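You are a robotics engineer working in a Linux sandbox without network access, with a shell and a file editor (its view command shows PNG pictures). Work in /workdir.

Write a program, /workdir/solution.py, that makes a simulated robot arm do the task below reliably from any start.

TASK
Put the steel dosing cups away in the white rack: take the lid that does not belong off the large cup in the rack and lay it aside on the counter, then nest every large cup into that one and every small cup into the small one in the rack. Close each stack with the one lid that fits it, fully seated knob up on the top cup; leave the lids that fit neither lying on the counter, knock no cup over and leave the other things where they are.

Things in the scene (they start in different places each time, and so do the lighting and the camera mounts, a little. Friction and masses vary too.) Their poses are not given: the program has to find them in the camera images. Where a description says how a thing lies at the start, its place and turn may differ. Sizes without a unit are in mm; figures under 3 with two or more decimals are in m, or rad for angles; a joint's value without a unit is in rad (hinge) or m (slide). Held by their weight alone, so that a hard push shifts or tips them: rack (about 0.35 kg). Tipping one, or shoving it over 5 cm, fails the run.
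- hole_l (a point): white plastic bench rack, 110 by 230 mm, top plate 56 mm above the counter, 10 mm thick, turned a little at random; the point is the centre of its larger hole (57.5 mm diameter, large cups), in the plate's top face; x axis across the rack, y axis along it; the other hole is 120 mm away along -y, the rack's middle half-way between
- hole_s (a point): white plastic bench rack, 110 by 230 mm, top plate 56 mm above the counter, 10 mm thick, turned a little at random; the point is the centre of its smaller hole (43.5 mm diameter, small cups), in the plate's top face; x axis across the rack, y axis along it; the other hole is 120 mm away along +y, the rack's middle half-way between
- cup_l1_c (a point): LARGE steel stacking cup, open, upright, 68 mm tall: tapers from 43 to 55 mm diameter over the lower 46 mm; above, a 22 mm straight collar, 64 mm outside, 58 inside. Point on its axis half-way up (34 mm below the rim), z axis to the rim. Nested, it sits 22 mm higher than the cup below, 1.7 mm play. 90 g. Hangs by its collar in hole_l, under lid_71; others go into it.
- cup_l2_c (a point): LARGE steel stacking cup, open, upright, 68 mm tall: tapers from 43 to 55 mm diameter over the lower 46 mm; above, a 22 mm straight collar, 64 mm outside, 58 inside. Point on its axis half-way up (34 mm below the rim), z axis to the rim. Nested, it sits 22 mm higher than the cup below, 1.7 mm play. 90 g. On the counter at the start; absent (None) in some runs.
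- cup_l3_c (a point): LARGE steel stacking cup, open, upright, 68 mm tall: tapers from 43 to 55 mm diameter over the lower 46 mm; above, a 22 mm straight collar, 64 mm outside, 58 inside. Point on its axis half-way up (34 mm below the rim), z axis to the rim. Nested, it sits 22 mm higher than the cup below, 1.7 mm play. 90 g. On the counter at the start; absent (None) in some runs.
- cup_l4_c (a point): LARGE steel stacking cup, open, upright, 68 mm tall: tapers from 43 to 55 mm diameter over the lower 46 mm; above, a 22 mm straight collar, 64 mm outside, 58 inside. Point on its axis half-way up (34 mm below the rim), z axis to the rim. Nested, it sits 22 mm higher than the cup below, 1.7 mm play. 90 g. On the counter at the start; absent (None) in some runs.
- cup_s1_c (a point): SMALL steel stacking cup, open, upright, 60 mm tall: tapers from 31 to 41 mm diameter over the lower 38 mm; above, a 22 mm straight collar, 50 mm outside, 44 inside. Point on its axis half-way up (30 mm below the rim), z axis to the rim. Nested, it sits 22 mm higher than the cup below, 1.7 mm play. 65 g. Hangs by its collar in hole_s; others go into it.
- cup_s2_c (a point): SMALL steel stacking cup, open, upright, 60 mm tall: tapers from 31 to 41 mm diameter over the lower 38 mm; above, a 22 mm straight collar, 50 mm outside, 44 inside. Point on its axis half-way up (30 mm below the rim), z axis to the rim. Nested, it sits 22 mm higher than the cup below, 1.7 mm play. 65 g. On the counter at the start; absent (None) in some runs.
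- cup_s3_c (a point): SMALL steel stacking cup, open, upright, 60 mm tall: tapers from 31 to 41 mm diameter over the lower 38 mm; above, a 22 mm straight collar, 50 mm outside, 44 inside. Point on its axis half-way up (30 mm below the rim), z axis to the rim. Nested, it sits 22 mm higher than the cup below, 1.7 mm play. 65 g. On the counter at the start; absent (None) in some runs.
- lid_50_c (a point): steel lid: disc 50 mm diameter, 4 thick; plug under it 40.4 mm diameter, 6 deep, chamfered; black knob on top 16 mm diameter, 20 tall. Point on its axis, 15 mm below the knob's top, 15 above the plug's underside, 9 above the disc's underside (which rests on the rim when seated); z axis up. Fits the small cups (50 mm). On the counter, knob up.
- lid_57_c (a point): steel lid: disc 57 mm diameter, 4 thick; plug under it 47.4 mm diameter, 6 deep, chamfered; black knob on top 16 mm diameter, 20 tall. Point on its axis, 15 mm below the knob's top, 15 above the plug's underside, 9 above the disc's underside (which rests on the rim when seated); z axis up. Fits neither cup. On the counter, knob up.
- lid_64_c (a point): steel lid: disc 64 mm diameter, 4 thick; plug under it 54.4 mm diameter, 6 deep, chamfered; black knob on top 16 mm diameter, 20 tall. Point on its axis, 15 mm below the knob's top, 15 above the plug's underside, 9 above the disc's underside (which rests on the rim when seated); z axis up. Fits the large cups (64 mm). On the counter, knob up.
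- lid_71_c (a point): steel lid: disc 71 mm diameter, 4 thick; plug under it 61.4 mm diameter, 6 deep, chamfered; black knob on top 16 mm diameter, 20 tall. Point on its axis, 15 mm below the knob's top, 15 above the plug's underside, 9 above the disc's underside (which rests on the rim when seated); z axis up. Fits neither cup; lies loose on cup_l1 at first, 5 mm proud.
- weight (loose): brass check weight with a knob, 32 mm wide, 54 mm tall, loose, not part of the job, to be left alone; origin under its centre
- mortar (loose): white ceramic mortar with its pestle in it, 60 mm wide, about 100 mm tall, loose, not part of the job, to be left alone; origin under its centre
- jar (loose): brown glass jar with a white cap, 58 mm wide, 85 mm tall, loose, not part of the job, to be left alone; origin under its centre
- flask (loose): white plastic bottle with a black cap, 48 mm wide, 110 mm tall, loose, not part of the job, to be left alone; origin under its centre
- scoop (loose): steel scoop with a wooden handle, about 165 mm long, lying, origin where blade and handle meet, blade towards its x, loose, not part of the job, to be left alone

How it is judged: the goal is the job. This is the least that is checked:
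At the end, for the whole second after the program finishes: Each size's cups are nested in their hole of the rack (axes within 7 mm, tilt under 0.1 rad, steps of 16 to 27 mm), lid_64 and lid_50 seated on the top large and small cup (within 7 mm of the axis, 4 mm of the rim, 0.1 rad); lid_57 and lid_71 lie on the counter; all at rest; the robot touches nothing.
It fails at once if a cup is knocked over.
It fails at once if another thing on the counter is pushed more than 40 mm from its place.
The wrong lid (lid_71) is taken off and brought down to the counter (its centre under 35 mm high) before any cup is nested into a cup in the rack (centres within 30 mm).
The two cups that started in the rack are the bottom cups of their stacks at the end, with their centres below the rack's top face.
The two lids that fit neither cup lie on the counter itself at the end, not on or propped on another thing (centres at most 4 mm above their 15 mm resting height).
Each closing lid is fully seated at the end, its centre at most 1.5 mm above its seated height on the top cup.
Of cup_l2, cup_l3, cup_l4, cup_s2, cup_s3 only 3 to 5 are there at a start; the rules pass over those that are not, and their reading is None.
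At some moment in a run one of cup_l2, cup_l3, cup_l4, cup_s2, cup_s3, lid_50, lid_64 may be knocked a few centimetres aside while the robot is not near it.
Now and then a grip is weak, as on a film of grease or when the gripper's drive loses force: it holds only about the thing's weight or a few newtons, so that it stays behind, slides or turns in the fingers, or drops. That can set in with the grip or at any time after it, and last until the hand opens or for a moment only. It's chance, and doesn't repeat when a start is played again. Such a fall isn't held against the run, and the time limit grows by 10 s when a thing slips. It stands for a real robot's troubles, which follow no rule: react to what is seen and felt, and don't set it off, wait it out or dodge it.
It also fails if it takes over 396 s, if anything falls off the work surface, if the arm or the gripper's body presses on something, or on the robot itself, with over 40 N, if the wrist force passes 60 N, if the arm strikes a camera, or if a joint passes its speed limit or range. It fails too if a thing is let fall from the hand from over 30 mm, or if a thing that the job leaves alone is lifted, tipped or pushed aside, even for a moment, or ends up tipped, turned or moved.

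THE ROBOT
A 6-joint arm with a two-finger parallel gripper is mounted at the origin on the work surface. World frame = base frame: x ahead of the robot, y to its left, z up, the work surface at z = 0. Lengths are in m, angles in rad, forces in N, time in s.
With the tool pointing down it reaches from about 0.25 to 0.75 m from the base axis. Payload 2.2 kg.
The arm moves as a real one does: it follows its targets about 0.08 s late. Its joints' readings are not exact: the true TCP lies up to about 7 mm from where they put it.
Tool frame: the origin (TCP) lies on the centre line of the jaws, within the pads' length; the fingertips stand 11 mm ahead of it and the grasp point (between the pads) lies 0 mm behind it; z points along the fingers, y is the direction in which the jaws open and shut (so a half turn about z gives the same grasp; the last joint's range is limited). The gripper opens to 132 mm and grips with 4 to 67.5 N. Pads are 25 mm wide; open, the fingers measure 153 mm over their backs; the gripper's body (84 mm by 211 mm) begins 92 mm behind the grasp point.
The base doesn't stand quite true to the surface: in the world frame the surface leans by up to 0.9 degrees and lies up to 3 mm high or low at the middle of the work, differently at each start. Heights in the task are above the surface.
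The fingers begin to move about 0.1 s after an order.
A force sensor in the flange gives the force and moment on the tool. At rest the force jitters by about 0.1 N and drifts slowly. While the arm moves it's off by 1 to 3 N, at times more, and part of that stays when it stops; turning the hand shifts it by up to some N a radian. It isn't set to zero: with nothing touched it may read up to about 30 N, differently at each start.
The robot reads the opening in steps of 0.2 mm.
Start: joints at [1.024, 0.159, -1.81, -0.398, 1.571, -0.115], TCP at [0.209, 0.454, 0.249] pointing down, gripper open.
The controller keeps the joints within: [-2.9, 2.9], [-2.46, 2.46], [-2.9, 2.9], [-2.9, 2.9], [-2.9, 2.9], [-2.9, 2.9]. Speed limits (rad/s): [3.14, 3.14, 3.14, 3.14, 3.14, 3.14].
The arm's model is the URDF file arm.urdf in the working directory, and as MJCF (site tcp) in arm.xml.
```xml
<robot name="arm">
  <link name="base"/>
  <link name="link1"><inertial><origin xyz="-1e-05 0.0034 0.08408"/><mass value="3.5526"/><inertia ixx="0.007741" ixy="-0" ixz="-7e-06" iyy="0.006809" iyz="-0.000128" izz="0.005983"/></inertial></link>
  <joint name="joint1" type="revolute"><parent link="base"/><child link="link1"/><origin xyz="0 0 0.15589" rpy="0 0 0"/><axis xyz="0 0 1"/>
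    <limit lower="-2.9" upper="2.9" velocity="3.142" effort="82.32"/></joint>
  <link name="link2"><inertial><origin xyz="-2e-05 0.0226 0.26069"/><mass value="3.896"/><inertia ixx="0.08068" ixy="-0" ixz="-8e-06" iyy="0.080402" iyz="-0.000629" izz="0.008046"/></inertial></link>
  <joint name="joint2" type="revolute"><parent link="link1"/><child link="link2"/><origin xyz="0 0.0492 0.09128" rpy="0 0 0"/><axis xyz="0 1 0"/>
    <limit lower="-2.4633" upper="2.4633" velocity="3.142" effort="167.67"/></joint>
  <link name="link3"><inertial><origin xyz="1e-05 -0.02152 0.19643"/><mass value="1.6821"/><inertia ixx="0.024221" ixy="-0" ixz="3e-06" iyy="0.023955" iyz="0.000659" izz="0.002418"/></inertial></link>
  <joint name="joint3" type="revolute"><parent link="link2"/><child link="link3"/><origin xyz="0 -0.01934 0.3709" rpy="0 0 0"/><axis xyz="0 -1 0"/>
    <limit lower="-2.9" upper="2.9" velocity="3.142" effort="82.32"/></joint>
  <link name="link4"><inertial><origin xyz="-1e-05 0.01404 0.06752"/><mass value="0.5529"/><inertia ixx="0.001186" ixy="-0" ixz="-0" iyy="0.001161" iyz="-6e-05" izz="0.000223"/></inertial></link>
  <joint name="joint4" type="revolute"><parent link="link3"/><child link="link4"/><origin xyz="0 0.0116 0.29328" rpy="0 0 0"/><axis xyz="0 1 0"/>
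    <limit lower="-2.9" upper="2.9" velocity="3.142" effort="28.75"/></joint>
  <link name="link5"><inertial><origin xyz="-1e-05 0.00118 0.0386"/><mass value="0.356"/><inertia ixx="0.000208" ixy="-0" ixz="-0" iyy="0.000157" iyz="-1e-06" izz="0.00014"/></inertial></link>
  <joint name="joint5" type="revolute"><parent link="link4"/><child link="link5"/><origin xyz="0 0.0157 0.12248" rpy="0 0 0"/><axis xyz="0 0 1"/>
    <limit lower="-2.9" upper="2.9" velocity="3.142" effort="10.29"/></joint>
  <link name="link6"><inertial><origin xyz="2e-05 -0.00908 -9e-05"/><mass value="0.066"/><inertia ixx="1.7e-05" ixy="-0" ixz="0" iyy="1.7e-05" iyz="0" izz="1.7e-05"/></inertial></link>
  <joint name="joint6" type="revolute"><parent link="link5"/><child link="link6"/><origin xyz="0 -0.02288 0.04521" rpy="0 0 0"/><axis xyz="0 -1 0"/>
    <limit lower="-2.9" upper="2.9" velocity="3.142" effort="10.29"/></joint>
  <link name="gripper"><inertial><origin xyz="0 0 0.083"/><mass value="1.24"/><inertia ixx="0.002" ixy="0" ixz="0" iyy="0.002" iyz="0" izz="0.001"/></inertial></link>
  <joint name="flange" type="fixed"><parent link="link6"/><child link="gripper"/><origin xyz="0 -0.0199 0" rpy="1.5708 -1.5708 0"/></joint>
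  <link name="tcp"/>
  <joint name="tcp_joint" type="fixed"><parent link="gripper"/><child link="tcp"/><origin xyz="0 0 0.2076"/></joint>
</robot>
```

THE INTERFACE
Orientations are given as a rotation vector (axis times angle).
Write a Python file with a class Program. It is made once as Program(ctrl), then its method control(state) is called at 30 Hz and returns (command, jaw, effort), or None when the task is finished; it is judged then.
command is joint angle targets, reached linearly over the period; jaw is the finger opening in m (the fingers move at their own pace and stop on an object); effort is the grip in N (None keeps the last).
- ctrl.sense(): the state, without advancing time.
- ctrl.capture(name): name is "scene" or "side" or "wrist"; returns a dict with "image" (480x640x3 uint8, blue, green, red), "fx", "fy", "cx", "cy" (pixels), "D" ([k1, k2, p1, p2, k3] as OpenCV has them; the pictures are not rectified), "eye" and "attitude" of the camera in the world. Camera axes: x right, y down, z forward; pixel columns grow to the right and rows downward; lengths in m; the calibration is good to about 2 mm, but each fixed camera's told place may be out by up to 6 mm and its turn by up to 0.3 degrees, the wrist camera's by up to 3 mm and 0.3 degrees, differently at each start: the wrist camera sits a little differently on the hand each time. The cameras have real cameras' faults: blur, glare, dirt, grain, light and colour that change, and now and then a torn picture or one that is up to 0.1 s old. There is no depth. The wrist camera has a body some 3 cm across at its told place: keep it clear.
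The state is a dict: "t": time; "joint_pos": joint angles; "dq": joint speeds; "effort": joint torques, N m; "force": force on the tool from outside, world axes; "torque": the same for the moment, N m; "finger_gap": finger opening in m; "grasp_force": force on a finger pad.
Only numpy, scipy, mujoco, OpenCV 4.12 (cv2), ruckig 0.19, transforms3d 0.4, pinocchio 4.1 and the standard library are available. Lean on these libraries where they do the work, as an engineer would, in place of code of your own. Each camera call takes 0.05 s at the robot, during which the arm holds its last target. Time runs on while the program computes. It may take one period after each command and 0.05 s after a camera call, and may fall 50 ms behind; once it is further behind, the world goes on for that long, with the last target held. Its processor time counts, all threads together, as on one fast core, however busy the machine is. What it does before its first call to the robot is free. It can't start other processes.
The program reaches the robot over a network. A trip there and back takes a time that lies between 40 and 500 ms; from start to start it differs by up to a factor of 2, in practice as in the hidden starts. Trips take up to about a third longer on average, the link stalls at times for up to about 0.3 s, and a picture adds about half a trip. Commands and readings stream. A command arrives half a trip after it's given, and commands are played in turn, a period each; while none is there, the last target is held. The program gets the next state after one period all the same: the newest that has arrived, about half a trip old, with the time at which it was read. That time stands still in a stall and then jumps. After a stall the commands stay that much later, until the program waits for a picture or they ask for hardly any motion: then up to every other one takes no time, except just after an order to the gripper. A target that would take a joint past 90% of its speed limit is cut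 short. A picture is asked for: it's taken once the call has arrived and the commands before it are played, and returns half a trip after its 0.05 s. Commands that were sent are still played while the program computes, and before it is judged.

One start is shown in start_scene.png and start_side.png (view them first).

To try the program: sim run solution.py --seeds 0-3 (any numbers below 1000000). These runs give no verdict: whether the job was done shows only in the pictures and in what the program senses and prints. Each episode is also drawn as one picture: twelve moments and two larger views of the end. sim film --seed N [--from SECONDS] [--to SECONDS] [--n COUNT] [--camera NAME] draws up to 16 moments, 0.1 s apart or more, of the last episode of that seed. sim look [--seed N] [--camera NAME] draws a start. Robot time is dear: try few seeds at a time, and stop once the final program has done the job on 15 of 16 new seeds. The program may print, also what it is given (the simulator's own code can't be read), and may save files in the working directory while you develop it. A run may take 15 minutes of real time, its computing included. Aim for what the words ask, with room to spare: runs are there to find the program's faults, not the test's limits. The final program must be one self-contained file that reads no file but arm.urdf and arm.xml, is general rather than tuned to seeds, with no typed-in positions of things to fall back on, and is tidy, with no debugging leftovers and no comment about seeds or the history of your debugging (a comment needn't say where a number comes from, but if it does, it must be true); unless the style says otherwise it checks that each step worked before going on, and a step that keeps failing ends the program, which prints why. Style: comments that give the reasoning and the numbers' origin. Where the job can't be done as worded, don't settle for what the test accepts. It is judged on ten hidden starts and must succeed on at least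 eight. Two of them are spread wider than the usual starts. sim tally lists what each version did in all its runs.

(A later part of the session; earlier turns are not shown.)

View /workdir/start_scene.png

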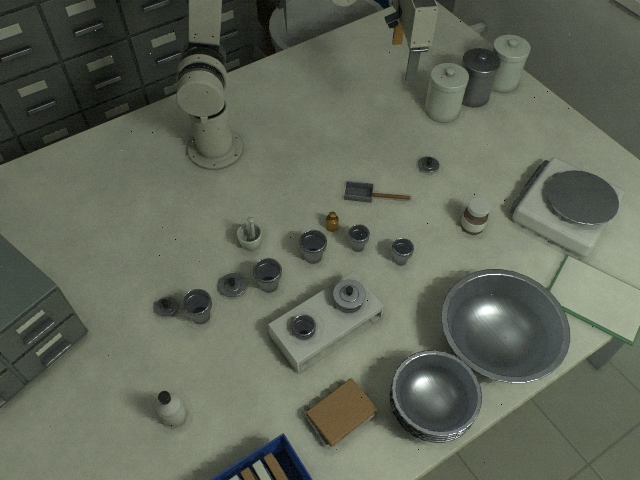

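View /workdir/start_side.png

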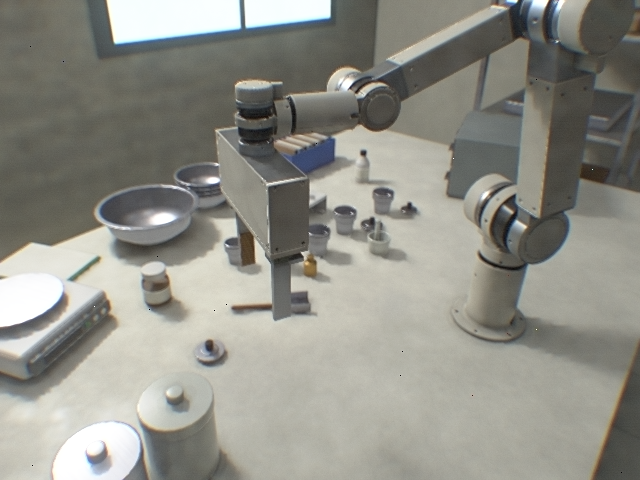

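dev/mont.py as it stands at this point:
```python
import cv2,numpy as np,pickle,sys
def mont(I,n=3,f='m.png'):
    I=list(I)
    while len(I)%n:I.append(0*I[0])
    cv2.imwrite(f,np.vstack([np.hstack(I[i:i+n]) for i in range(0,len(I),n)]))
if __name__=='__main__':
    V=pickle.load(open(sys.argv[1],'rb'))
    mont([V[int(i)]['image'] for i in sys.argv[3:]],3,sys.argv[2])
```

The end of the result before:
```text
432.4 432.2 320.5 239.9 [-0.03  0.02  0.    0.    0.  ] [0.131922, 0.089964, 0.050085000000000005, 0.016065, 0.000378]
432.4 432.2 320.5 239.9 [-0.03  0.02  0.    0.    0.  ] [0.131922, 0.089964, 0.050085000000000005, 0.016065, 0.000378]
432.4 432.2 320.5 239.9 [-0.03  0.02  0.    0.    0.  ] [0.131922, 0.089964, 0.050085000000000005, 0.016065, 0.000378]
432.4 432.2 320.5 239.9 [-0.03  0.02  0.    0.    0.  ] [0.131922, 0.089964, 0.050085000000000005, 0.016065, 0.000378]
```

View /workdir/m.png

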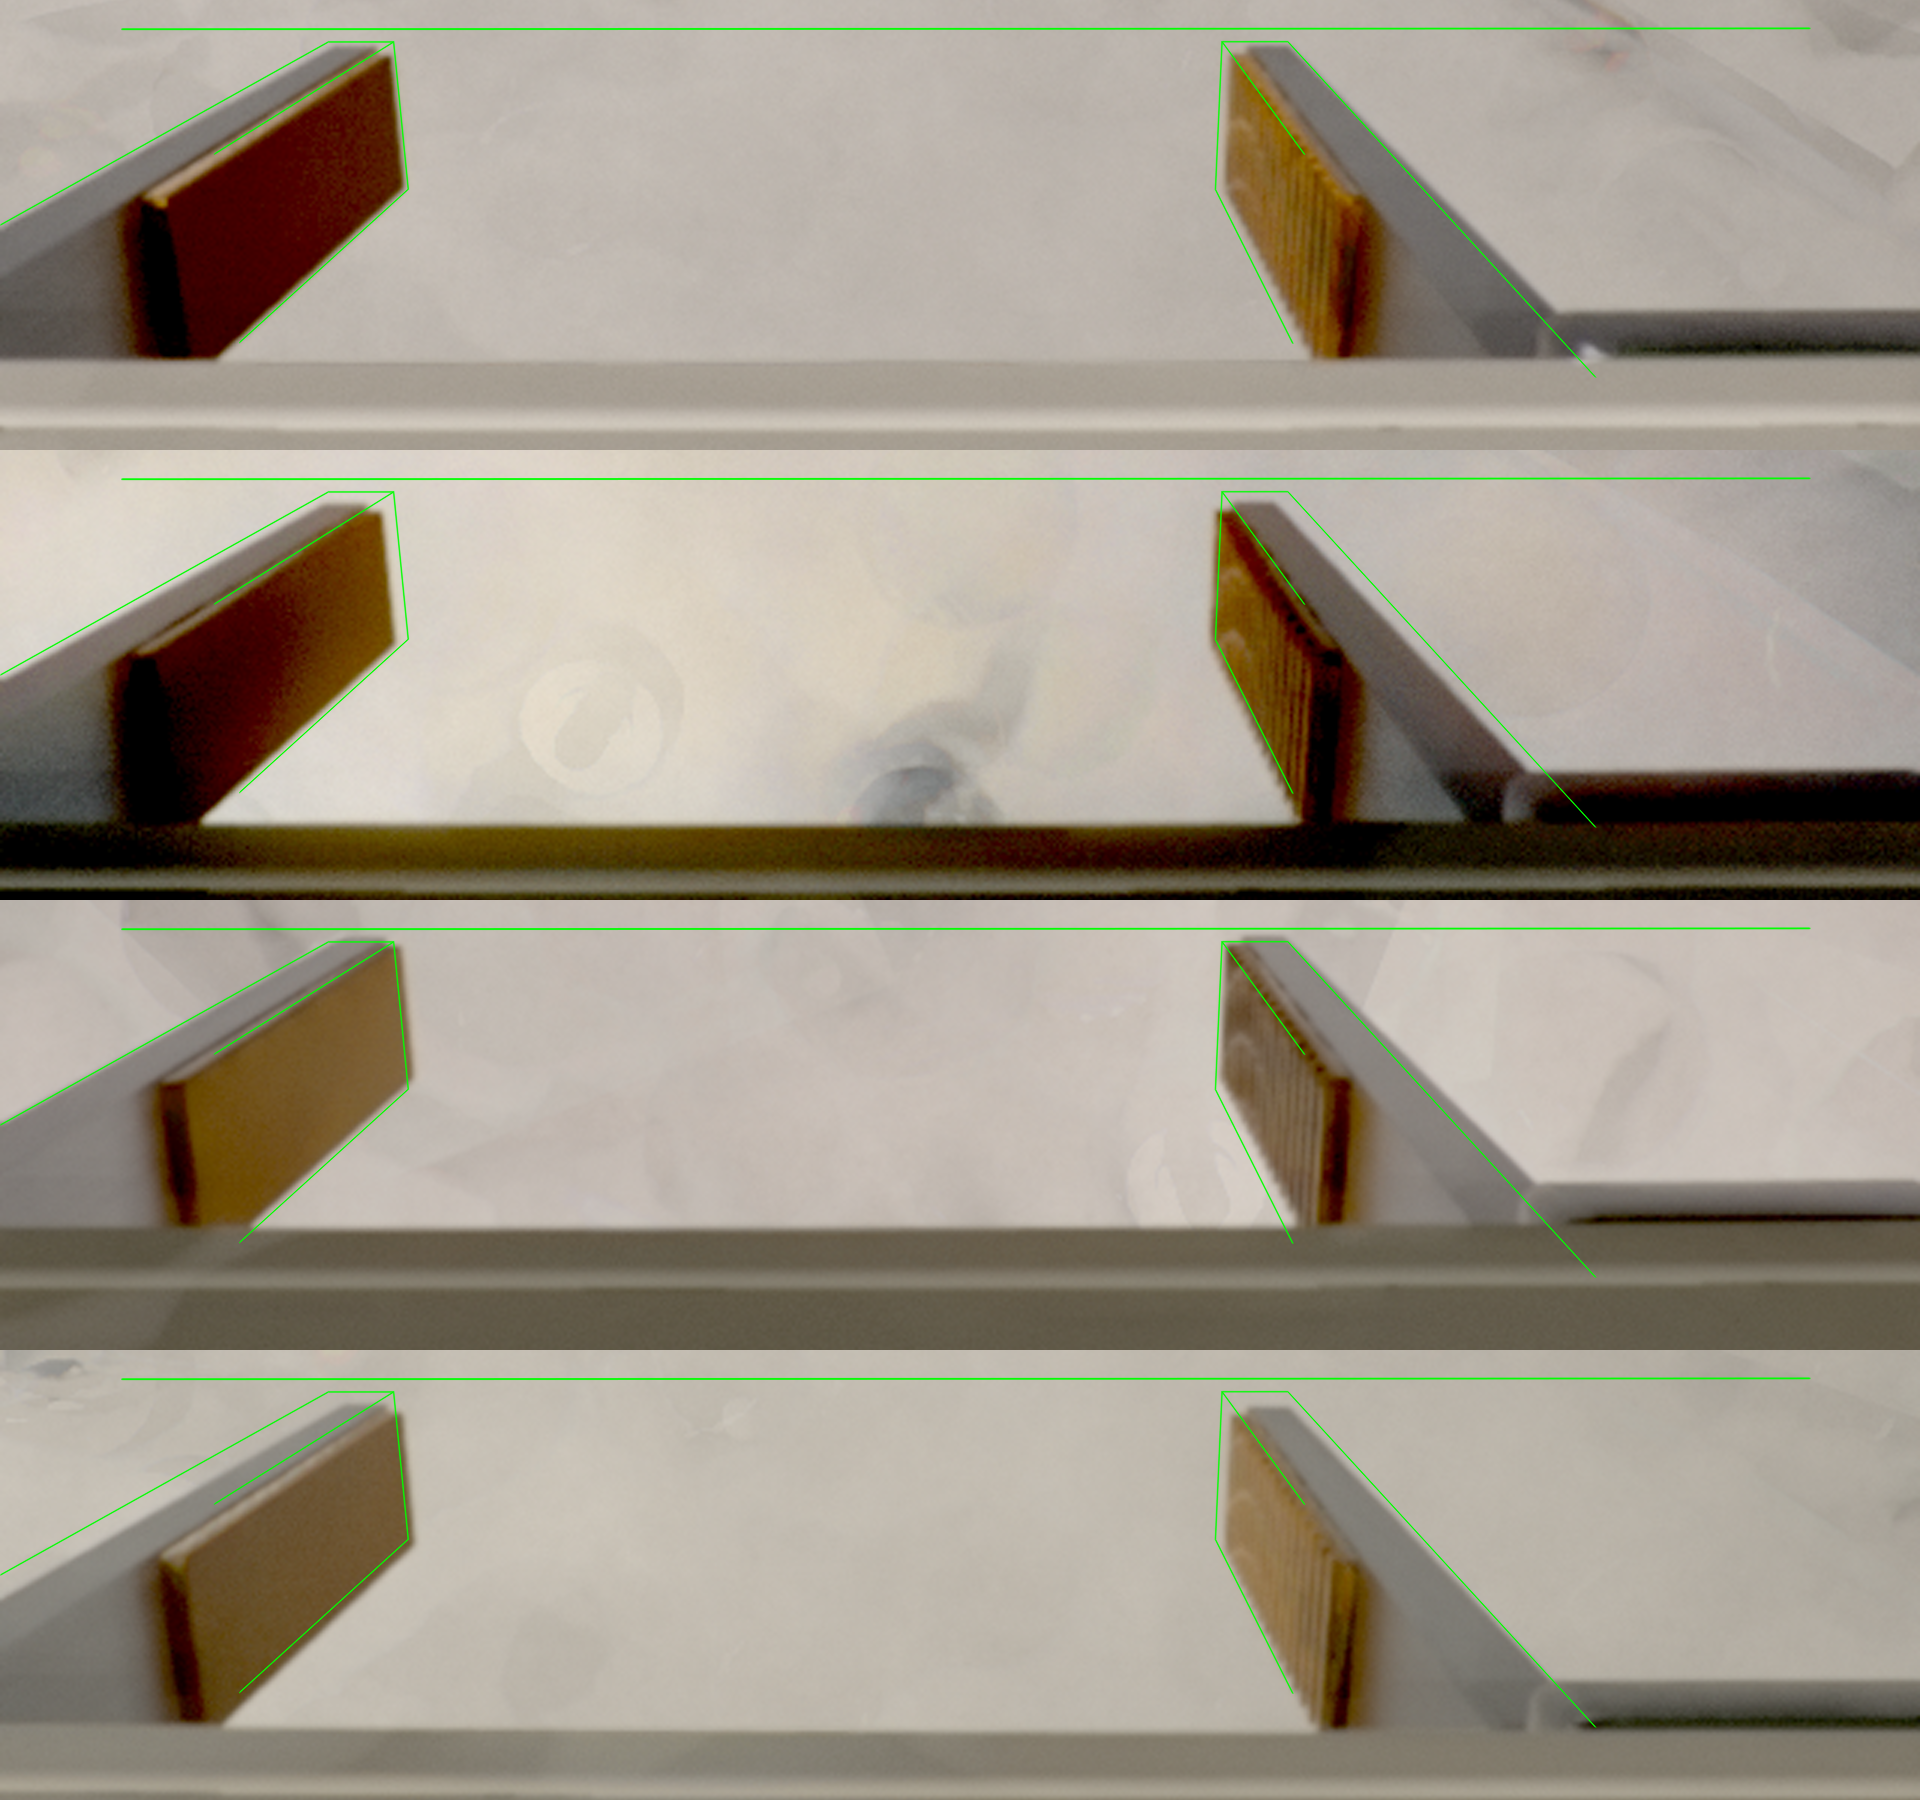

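```bash
cd /workdir; cat > dev/vis0.py <<'E'
import cv2, numpy as np
from collections import namedtuple
from scipy import ndimage, optimize
from scipy.spatial.transform import Rotation
cv2.setNumThreads(1)
MOUNT_T=np.array([.0675,.0247,-.1878]);MOUNT_R=Rotation.from_rotvec([-.1696,-.1686,1.5646]).as_matrix()
def box(x,y,z): return np.array([[a,b,c] for a in x for b in y for c in z])
class View:
    def __init__(s,shot,gap,shift=np.zeros(3)):
        s.K=np.array([[shot['fx'],0,shot['cx']],[0,shot['fy'],shot['cy']],[0,0,1]])
        s.bgr=cv2.undistort(shot['image'],s.K,np.asarray(shot['D'])).astype('f')
        g=s.bgr.mean(2); s.grey=np.sqrt((g+3)/(np.median(g[:340:4,::4])+3))
        s.R=Rotation.from_rotvec(shot['attitude']).as_matrix()
        s.Rt=s.R@MOUNT_R.T; s.tcp=shot['eye']-s.Rt@MOUNT_T
        s.eye=shot['eye']+s.Rt@shift
        m=np.zeros(g.shape,'uint8'); m[4:345,4:-4]=1
        for k in(-1,1):
            uv=s.project(box((-.016,.016),(k*(gap/2-.003),k*(gap/2+.014)),(-.09,.012))@s.Rt.T+s.tcp)
            cv2.fillConvexPoly(m,cv2.convexHull(uv.astype('i')),0)
        s.mask=m
    def project(s,P):
        c=(P-s.eye)@s.R@s.K.T; return c[...,:2]/c[...,2:]
    def plane(s,img,o,shape,res,z):
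        H=s.K@s.R.T@np.array([[0,res,o[0]-s.eye[0]],[res,0,o[1]-s.eye[1]],[0,0,z-s.eye[2]]])
        return cv2.warpPerspective(img,H,shape[::-1],flags=cv2.INTER_LINEAR|cv2.WARP_INVERSE_MAP)
    def sample(s,img,P):
        uv=s.project(P).astype('f'); return cv2.remap(img,uv[...,0],uv[...,1],cv2.INTER_LINEAR)
def ringmap(v,o,shape,res,z,r):
    g=cv2.GaussianBlur(v.plane(v.grey,o,shape,res,z),(0,0),.7); m=v.plane(v.mask,o,shape,res,z).astype('f')
    gx=cv2.Sobel(g,-1,0,1)/8;gy=cv2.Sobel(g,-1,1,0)/8;w=m/(gx*gx+gy*gy+.015**2)
    n=int(r/res)+3;X,Y=np.mgrid[-n:n+1,-n:n+1];a=2*np.arctan2(Y,X)
    k=np.exp(-.5*((np.hypot(X,Y)-r/res)/.7)**2);k/=k.sum()
    f=lambda i,k:cv2.filter2D(i,-1,k,borderType=cv2.BORDER_CONSTANT)
    return f((gx*gx-gy*gy)*w,k*np.cos(a))+f(2*gx*gy*w,k*np.sin(a)),f(m,k)
E
cat > dev/t1.py <<'E'
from mont import *
from vis0 import *
import time
o=(.15,-.6);shape=(480,820);res=.0015
O=[]
for i in range(4):
    V=[View(c,.132) for c in pickle.load(open(f'data/s{i}.pkl','rb'))[2:12]]
    best=np.zeros(shape);bz=best.copy();br=best.copy();t=time.time()
    for z in np.arange(.002,.115,.008):
      for r in np.arange(.011,.037,.0015):
        S=0;W=0
        for v in V:
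            s,w=ringmap(v,o,shape,res,z,r); ok=w>.6
            S=S+cv2.dilate(s,np.ones((3,3)))*ok;W=W+w*ok
        S=S/(W+.7);u=S>best;best[u]=S[u];bz[u]=z;br[u]=r
    pk=np.argwhere((best==ndimage.maximum_filter(best,35))&(best>.35))
    print(i,time.time()-t)
    for a,b in sorted(pk,key=lambda p:-best[tuple(p)]): print('  %.3f %.3f z %.0f r %.1f s %.2f'%(o[0]+a*res,o[1]+b*res,bz[a,b]*1e3,br[a,b]*1e3,best[a,b]))
E
python3 dev/t1.py
```

```text
0 143.81111788749695
  0.504 0.096 z 58 r 21.5 s 0.77
  0.473 0.291 z 2 r 36.5 s 0.73
  0.576 0.164 z 10 r 29.0 s 0.72
  0.576 0.165 z 10 r 29.0 s 0.72
  0.578 0.164 z 10 r 29.0 s 0.72
  0.578 0.165 z 10 r 29.0 s 0.72
  0.579 0.164 z 10 r 29.0 s 0.72
  0.579 0.165 z 10 r 29.0 s 0.72
  0.409 0.191 z 66 r 29.0 s 0.72
  0.501 -0.247 z 66 r 29.0 s 0.71
  0.435 -0.390 z 10 r 32.0 s 0.68
  0.643 -0.068 z 66 r 24.5 s 0.68
  0.570 -0.343 z 58 r 32.0 s 0.66
  0.570 -0.342 z 58 r 32.0 s 0.66
  0.570 -0.340 z 58 r 32.0 s 0.66
  0.358 -0.117 z 34 r 27.5 s 0.56
  0.505 0.267 z 106 r 27.5 s 0.55
  0.505 0.269 z 106 r 27.5 s 0.55
  0.505 0.270 z 106 r 27.5 s 0.55
  0.507 0.267 z 106 r 27.5 s 0.55
  0.662 0.046 z 90 r 35.0 s 0.53
  0.662 0.048 z 90 r 35.0 s 0.53
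  0.387 0.105 z 26 r 17.0 s 0.52
  0.476 0.060 z 2 r 26.0 s 0.51
  0.330 -0.150 z 2 r 27.5 s 0.44
  0.651 0.357 z 10 r 17.0 s 0.43
  0.651 0.359 z 10 r 17.0 s 0.43
  0.473 -0.349 z 114 r 18.5 s 0.42
  0.471 -0.295 z 2 r 36.5 s 0.41
  0.535 -0.405 z 10 r 30.5 s 0.39
  0.535 -0.403 z 10 r 30.5 s 0.39
  0.307 0.230 z 2 r 29.0 s 0.39
  0.307 0.231 z 2 r 29.0 s 0.39
  0.307 0.233 z 2 r 29.0 s 0.39
  0.309 0.230 z 2 r 29.0 s 0.39
  0.309 0.231 z 2 r 29.0 s 0.39
  0.309 0.233 z 2 r 29.0 s 0.39
  0.370 0.150 z 106 r 14.0 s 0.37
  0.564 0.221 z 106 r 21.5 s 0.36
1 143.1714997291565
  0.517 -0.027 z 10 r 36.5 s 0.76
  0.450 0.102 z 2 r 27.5 s 0.74
  0.415 -0.354 z 66 r 32.0 s 0.71
  0.646 0.300 z 2 r 32.0 s 0.69
  0.646 0.301 z 2 r 32.0 s 0.69
  0.646 0.303 z 2 r 32.0 s 0.69
  0.648 0.300 z 2 r 32.0 s 0.69
  0.648 0.301 z 2 r 32.0 s 0.69
  0.648 0.303 z 2 r 32.0 s 0.69
  0.523 0.390 z 66 r 21.5 s 0.69
  0.525 0.390 z 66 r 21.5 s 0.69
  0.526 0.390 z 66 r 21.5 s 0.69
  0.538 -0.283 z 66 r 30.5 s 0.69
  0.312 -0.285 z 58 r 26.0 s 0.69
  0.667 -0.169 z 74 r 29.0 s 0.66
  0.667 -0.168 z 74 r 29.0 s 0.66
  0.669 -0.169 z 74 r 29.0 s 0.66
  0.669 -0.168 z 74 r 29.0 s 0.66
  0.394 -0.154 z 50 r 26.0 s 0.66
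  0.538 0.267 z 74 r 27.5 s 0.65
  0.540 0.267 z 74 r 27.5 s 0.65
  0.541 0.267 z 74 r 27.5 s 0.65
  0.676 -0.049 z 90 r 35.0 s 0.57
  0.391 0.150 z 34 r 18.5 s 0.50
  0.391 0.152 z 34 r 18.5 s 0.50
  0.587 0.245 z 10 r 35.0 s 0.44
  0.573 0.374 z 2 r 21.5 s 0.41
  0.573 0.375 z 2 r 21.5 s 0.41
  0.429 -0.189 z 2 r 29.0 s 0.40
  0.489 -0.077 z 114 r 26.0 s 0.39
  0.491 0.024 z 114 r 26.0 s 0.37
  0.312 0.263 z 10 r 14.0 s 0.35
  0.324 0.369 z 10 r 11.0 s 0.35
  0.324 0.371 z 10 r 11.0 s 0.35
  0.324 0.372 z 10 r 11.0 s 0.35
2 143.7953805923462
  0.485 -0.243 z 10 r 35.0 s 0.76
  0.386 -0.250 z 10 r 29.0 s 0.73
  0.532 0.140 z 2 r 32.0 s 0.70
  0.443 0.107 z 58 r 21.5 s 0.68
  0.443 0.108 z 58 r 21.5 s 0.68
  0.543 -0.357 z 58 r 21.5 s 0.66
  0.544 -0.357 z 58 r 21.5 s 0.66
  0.546 -0.357 z 58 r 21.5 s 0.66
  0.553 -0.129 z 74 r 21.5 s 0.62
  0.455 0.368 z 66 r 29.0 s 0.61
  0.549 -0.009 z 90 r 35.0 s 0.56
  0.399 0.155 z 34 r 17.0 s 0.55
  0.399 0.156 z 34 r 17.0 s 0.55
  0.399 0.158 z 34 r 17.0 s 0.55
  0.483 -0.292 z 114 r 26.0 s 0.53
  0.361 -0.141 z 2 r 30.5 s 0.46
  0.564 0.102 z 114 r 17.0 s 0.40
  0.508 0.099 z 106 r 24.5 s 0.39
  0.426 -0.273 z 114 r 26.0 s 0.38
  0.426 -0.271 z 114 r 26.0 s 0.38
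  0.508 0.383 z 10 r 36.5 s 0.38
  0.508 0.384 z 10 r 36.5 s 0.38
  0.510 0.383 z 10 r 36.5 s 0.38
  0.510 0.384 z 10 r 36.5 s 0.38
  0.594 -0.364 z 10 r 26.0 s 0.36
  0.596 -0.364 z 10 r 26.0 s 0.36
  0.373 0.231 z 2 r 33.5 s 0.35
  0.373 0.233 z 2 r 33.5 s 0.35
  0.373 0.234 z 2 r 33.5 s 0.35
3 134.8765914440155
  0.528 -0.117 z 10 r 29.0 s 0.72
  0.591 -0.273 z 58 r 21.5 s 0.70
  0.432 -0.127 z 58 r 21.5 s 0.69
  0.424 0.101 z 10 r 32.0 s 0.68
  0.513 0.248 z 74 r 27.5 s 0.66
  0.664 -0.138 z 50 r 27.5 s 0.62
  0.666 -0.138 z 50 r 27.5 s 0.62
  0.667 -0.138 z 50 r 27.5 s 0.62
  0.480 -0.358 z 2 r 36.5 s 0.61
  0.482 -0.358 z 2 r 36.5 s 0.61
  0.459 0.417 z 66 r 29.0 s 0.61
  0.660 -0.016 z 90 r 35.0 s 0.55
  0.335 -0.112 z 42 r 26.0 s 0.53
  0.624 0.406 z 106 r 23.0 s 0.49
  0.626 0.458 z 26 r 29.0 s 0.49
  0.357 0.161 z 42 r 17.0 s 0.47
  0.504 0.201 z 2 r 32.0 s 0.45
  0.446 0.363 z 10 r 24.5 s 0.43
  0.418 -0.184 z 2 r 23.0 s 0.42
  0.338 0.248 z 2 r 29.0 s 0.42
  0.585 -0.315 z 2 r 26.0 s 0.38
  0.615 0.356 z 10 r 18.5 s 0.36
  0.615 0.357 z 10 r 18.5 s 0.36
  0.615 0.359 z 10 r 18.5 s 0.36
  0.617 0.356 z 10 r 18.5 s 0.36
  0.617 0.357 z 10 r 18.5 s 0.36
  0.617 0.359 z 10 r 18.5 s 0.36
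  0.618 0.356 z 10 r 18.5 s 0.36
  0.618 0.357 z 10 r 18.5 s 0.36
  0.618 0.359 z 10 r 18.5 s 0.36
```

```bash
cd /workdir; cat > dev/t2.py <<'E'
from mont import *
from vis0 import *
O=[]
for i,js in enumerate([(3,9,10),(3,8,9),(3,5,9),(4,8,10)]):
    D=pickle.load(open(f'data/s{i}.pkl','rb'))
    for j in js:
        v=View(D[j],.132);g=cv2.GaussianBlur(v.grey,(0,0),.7)
        gx=cv2.Sobel(g,-1,1,0)/8;gy=cv2.Sobel(g,-1,0,1)/8;m=np.hypot(gx,gy)
        e=np.maximum(m-cv2.morphologyEx(m,cv2.MORPH_OPEN,cv2.getStructuringElement(2,(5,5))),0)
        w=e*e/(e*e+.008**2)*(m/(cv2.dilate(m,np.ones((3,3)))+1e-6))**2
        O.append((w*255*v.mask)[:350].astype('uint8'))
mont(O,3)
E
python3 dev/t2.py
```

View /workdir/m.png

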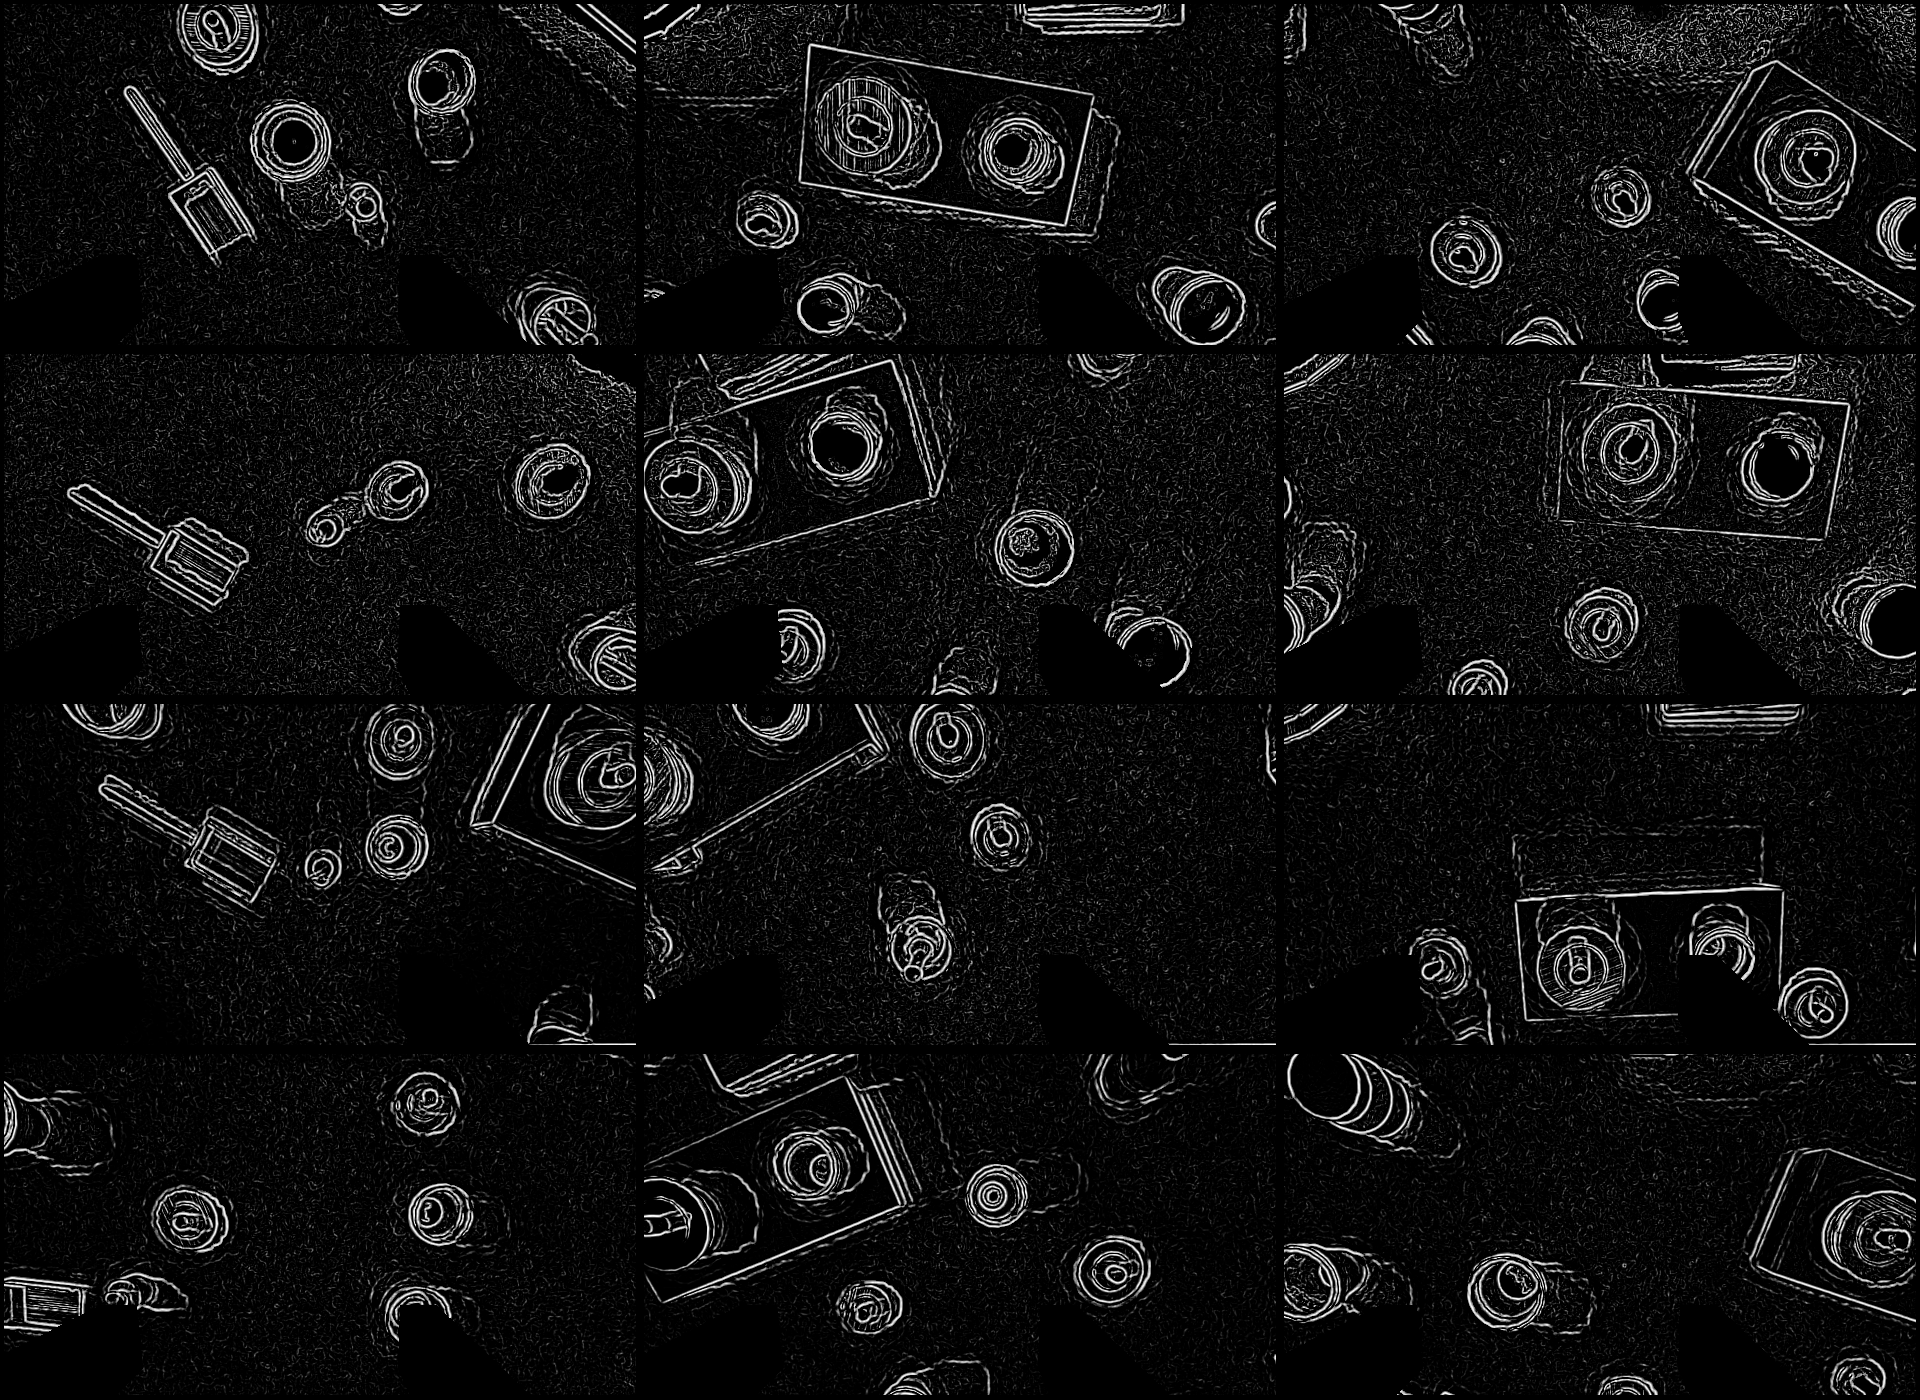

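```bash
cd /workdir; cat >> dev/vis0.py <<'E'
def field(v,o,shape,res,z):
    g=cv2.GaussianBlur(v.plane(v.grey,o,shape,res,z),(0,0),.5); mk=v.plane(v.mask,o,shape,res,z).astype('f')
    gx=cv2.Sobel(g,-1,0,1)/8;gy=cv2.Sobel(g,-1,1,0)/8;m=np.hypot(gx,gy)+1e-6
    e=m-cv2.morphologyEx(m,cv2.MORPH_OPEN,cv2.getStructuringElement(2,(5,5)))
    w=mk*e*e/(e*e+.008**2)/(cv2.dilate(m,np.ones((3,3))))**2
    return (gx*gx-gy*gy)*w,2*gx*gy*w,mk,g
f=lambda i,k:cv2.filter2D(i,-1,k.astype('f'),borderType=cv2.BORDER_CONSTANT)
def rings(F,res,rs):
    n=int(max(rs)/res)+3;X,Y=np.mgrid[-n:n+1,-n:n+1];a=2*np.arctan2(Y,X)
    k=sum(np.exp(-.5*((np.hypot(X,Y)-r/res)/.6)**2) for r in rs);k/=k.sum()
    return f(F[0],k*np.cos(a))+f(F[1],k*np.sin(a)),f(F[2],k)
def ann(r0,r1,res):
    n=int(r1/res)+1;d=np.hypot(*np.mgrid[-n:n+1,-n:n+1])*res;k=1.*((d>=r0)&(d<=r1));return k/k.sum()
E
cat > dev/t3.py <<'E'
from mont import *
from vis0 import *
import time
o=(.2,-.55);shape=(600,1120);res=.001
C={'L':(.068,[.032,.029]),'S':(.06,[.025,.022]),'rS':(.078,[.025,.022]),'mortar':(.042,[.029,.026]),'weight':(.036,[.016]),'jar':(.085,[.026])}
for d in(50,57,64):C[f'l{d}']=(.01,[d/2e3,d*.29e-3])
C['l71']=(.088,[.0355,.0355*.58])
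for i in range(4):
    V=[View(c,.132) for c in pickle.load(open(f'data/s{i}.pkl','rb'))[2:12]]
    M={};t=time.time()
    for n,(z,rs) in C.items():
        S=W=A=B=0
        for v in V:
            F=field(v,o,shape,res,z);s,w=rings(F,res,rs);ok=w>.7
            S=S+cv2.dilate(s,cv2.getStructuringElement(2,(7,7)))*ok;W=W+w*ok
            g=F[3]
            if n[0]=='l':a=f(v.plane(v.grey,o,shape,res,z+.012),ann(0,.005,res))/(f(g,ann(.65*rs[0],.85*rs[0],res))+.01)
            else:a=f(g,ann(0,rs[0]-.005,res))/(f(g,ann(rs[0]+.004,rs[0]+.014,res))+.01)
            A=A+a*w*ok
        M[n]=(cv2.GaussianBlur(S/(W+.3),(0,0),1.5),A/(W+1e-3),W)
    best=np.max([m[0] for m in M.values()],0)
    pk=np.argwhere((best==ndimage.maximum_filter(best,61))&(best>.22))
    print(i,time.time()-t)
    for a,b in sorted(pk,key=lambda p:-best[tuple(p)]):
        L=[]
        for n,m in M.items():
            sl=np.s_[max(a-20,0):a+20,max(b-20,0):b+20];j=m[0][sl].argmax();L.append((m[0][sl].flat[j],n,m[1][sl].flat[j],m[2][sl].flat[j]))
        print('  %.3f %.3f '%(o[0]+a*res,o[1]+b*res),' | '.join('%.2f %-6s a%.2f n%.0f'%l for l in sorted(L)[::-1][:4]))
E
python3 dev/t3.py
```

```text
0 13.352632284164429
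  0.642 -0.071  0.44 rS     a0.21 n2 | 0.33 S      a0.28 n2 | 0.33 jar    a0.26 n2 | 0.24 l71    a0.22 n2
  0.408 0.189  0.42 L      a0.24 n3 | 0.28 jar    a0.30 n3 | 0.27 mortar a0.34 n3 | 0.24 S      a0.31 n3
  0.568 -0.343  0.40 L      a0.32 n2 | 0.33 mortar a0.39 n2 | 0.27 jar    a0.35 n2 | 0.26 S      a0.39 n2
  0.504 0.097  0.40 S      a0.20 n3 | 0.25 mortar a0.32 n4 | 0.21 rS     a0.34 n3 | 0.20 weight a0.31 n4
  0.501 -0.247  0.38 L      a0.31 n3 | 0.27 jar    a0.33 n3 | 0.23 S      a0.33 n3 | 0.22 mortar a0.45 n4
  0.473 0.292  0.38 l64    a0.26 n4 | 0.26 l57    a0.22 n4 | 0.24 weight a0.55 n4 | 0.23 l50    a0.43 n4
  0.663 0.046  0.36 l71    a0.24 n2 | 0.19 rS     a0.70 n2 | 0.19 jar    a0.71 n2 | 0.19 S      a0.72 n2
  0.386 0.108  0.33 weight a0.82 n3 | 0.11 l50    a0.90 n3 | 0.11 l64    a0.86 n3 | 0.11 l57    a0.69 n3
  0.361 -0.113  0.33 mortar a0.70 n3 | 0.24 jar    a0.58 n1 | 0.23 weight a0.64 n3 | 0.22 rS     a0.55 n1
  0.578 0.165  0.29 l50    a0.27 n3 | 0.26 l57    a0.25 n3 | 0.20 weight a0.53 n3 | 0.19 l64    a0.28 n3
  0.436 -0.391  0.29 l57    a0.29 n2 | 0.22 l64    a0.28 n2 | 0.21 l50    a0.31 n3 | 0.21 weight a0.48 n2
1 13.171382427215576
  0.526 0.391  0.41 S      a0.21 n2 | 0.27 rS     a0.27 n2 | 0.24 mortar a0.30 n2 | 0.19 weight a0.35 n2
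  0.538 -0.285  0.40 L      a0.23 n2 | 0.35 jar    a0.24 n2 | 0.21 rS     a0.27 n2 | 0.19 S      a0.40 n3
  0.540 0.267  0.39 L      a0.22 n2 | 0.27 jar    a0.24 n2 | 0.19 mortar a0.28 n2 | 0.17 rS     a0.28 n2
  0.677 -0.049  0.38 l71    a0.27 n2 | 0.22 jar    a0.66 n2 | 0.21 S      a0.81 n2 | 0.20 rS     a0.63 n2
  0.668 -0.168  0.37 rS     a0.23 n2 | 0.35 jar    a0.27 n2 | 0.29 S      a0.26 n2 | 0.23 mortar a0.36 n2
  0.415 -0.355  0.35 L      a0.28 n2 | 0.28 jar    a0.24 n2 | 0.18 rS     a0.30 n2 | 0.18 mortar a0.40 n3
  0.392 0.150  0.34 weight a0.63 n3 | 0.14 l57    a0.68 n3 | 0.13 l64    a0.60 n3 | 0.11 l50    a0.86 n3
  0.516 -0.026  0.34 l64    a0.32 n4 | 0.24 l57    a0.36 n4 | 0.23 l50    a0.42 n4 | 0.19 weight a0.44 n4
  0.311 -0.284  0.32 S      a0.30 n3 | 0.26 rS     a0.26 n2 | 0.20 mortar a0.38 n3 | 0.18 jar    a0.34 n2
  0.645 0.302  0.31 l57    a0.40 n2 | 0.26 l64    a0.38 n2 | 0.24 l50    a0.50 n2 | 0.23 weight a0.39 n2
  0.397 -0.155  0.30 mortar a0.62 n3 | 0.22 S      a0.65 n3 | 0.22 jar    a0.80 n2 | 0.21 weight a0.68 n4
  0.450 0.102  0.28 l50    a0.43 n4 | 0.25 l57    a0.42 n3 | 0.19 weight a0.54 n3 | 0.19 l64    a0.44 n4
2 13.398938179016113
  0.400 0.156  0.41 weight a0.74 n3 | 0.12 l57    a0.82 n3 | 0.10 l50    a0.78 n3 | 0.10 l64    a0.74 n3
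  0.545 -0.358  0.40 S      a0.36 n2 | 0.28 mortar a0.43 n2 | 0.25 weight a0.47 n2 | 0.24 rS     a0.43 n2
  0.550 -0.009  0.38 l71    a0.38 n3 | 0.22 jar    a0.73 n2 | 0.21 L      a0.89 n3 | 0.18 rS     a0.81 n3
  0.552 -0.129  0.38 rS     a0.31 n1 | 0.33 S      a0.31 n1 | 0.31 mortar a0.34 n1 | 0.30 jar    a0.34 n1
  0.442 0.108  0.38 S      a0.37 n3 | 0.25 weight a0.45 n3 | 0.23 mortar a0.46 n3 | 0.19 rS     a0.52 n3
  0.483 -0.277  0.37 jar    a0.64 n1 | 0.19 l71    a0.53 n1 | 0.17 rS     a0.64 n1 | 0.14 l64    a0.89 n6
  0.483 -0.244  0.36 l64    a0.28 n6 | 0.23 l50    a0.51 n6 | 0.22 l57    a0.26 n6 | 0.22 jar    a1.06 n2
  0.455 0.366  0.36 L      a0.40 n1 | 0.36 jar    a0.41 n1 | 0.34 mortar a0.41 n1 | 0.33 weight a0.56 n2
  0.531 0.138  0.33 l57    a0.29 n5 | 0.28 l64    a0.29 n5 | 0.22 l50    a0.29 n5 | 0.21 jar    a1.00 n2
  0.388 -0.251  0.30 l50    a0.29 n4 | 0.26 l57    a0.26 n3 | 0.22 weight a0.52 n3 | 0.19 l64    a0.39 n4
  0.319 -0.134  0.30 l57    a1.10 n1 | 0.27 jar    a0.61 n1 | 0.25 weight a0.73 n1 | 0.22 mortar a0.60 n1
3 13.212233304977417
  0.623 0.418  0.43 jar    a2.25 n1 | 0.20 l64    a1.39 n1 | 0.20 rS     a2.16 n1 | 0.19 L      a2.07 n1
  0.590 -0.272  0.39 S      a0.52 n3 | 0.24 weight a0.57 n3 | 0.21 rS     a0.58 n2 | 0.21 mortar a0.58 n3
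  0.513 0.248  0.38 L      a0.43 n2 | 0.29 S      a0.46 n2 | 0.27 mortar a0.52 n3 | 0.27 jar    a0.50 n2
  0.431 -0.126  0.37 S      a0.33 n2 | 0.24 rS     a0.41 n2 | 0.23 mortar a0.50 n3 | 0.22 weight a0.54 n4
  0.664 -0.136  0.37 rS     a0.43 n2 | 0.33 S      a0.46 n2 | 0.29 jar    a0.46 n2 | 0.26 mortar a0.50 n2
  0.468 0.412  0.35 jar    a0.42 n1 | 0.35 L      a0.43 n1 | 0.27 S      a0.55 n2 | 0.27 rS     a0.55 n2
  0.424 0.104  0.33 l57    a0.41 n4 | 0.24 l64    a0.39 n4 | 0.23 l50    a0.40 n4 | 0.21 weight a0.60 n3
  0.356 0.159  0.32 weight a0.81 n3 | 0.14 l50    a0.83 n3 | 0.13 l64    a0.78 n3 | 0.12 l57    a0.84 n3
  0.661 -0.018  0.32 l71    a0.34 n2 | 0.17 jar    a0.89 n3 | 0.16 L      a0.95 n3 | 0.14 rS     a0.94 n3
  0.529 -0.117  0.29 l50    a0.36 n4 | 0.22 weight a0.55 n3 | 0.22 l57    a0.40 n3 | 0.19 l64    a0.46 n3
  0.482 -0.357  0.28 l64    a0.41 n2 | 0.21 l50    a0.50 n2 | 0.20 l57    a0.41 n2 | 0.19 weight a0.65 n2
  0.337 -0.115  0.28 weight a0.75 n1 | 0.27 jar    a0.72 n1 | 0.26 l57    a0.80 n1 | 0.25 mortar a0.74 n1
```

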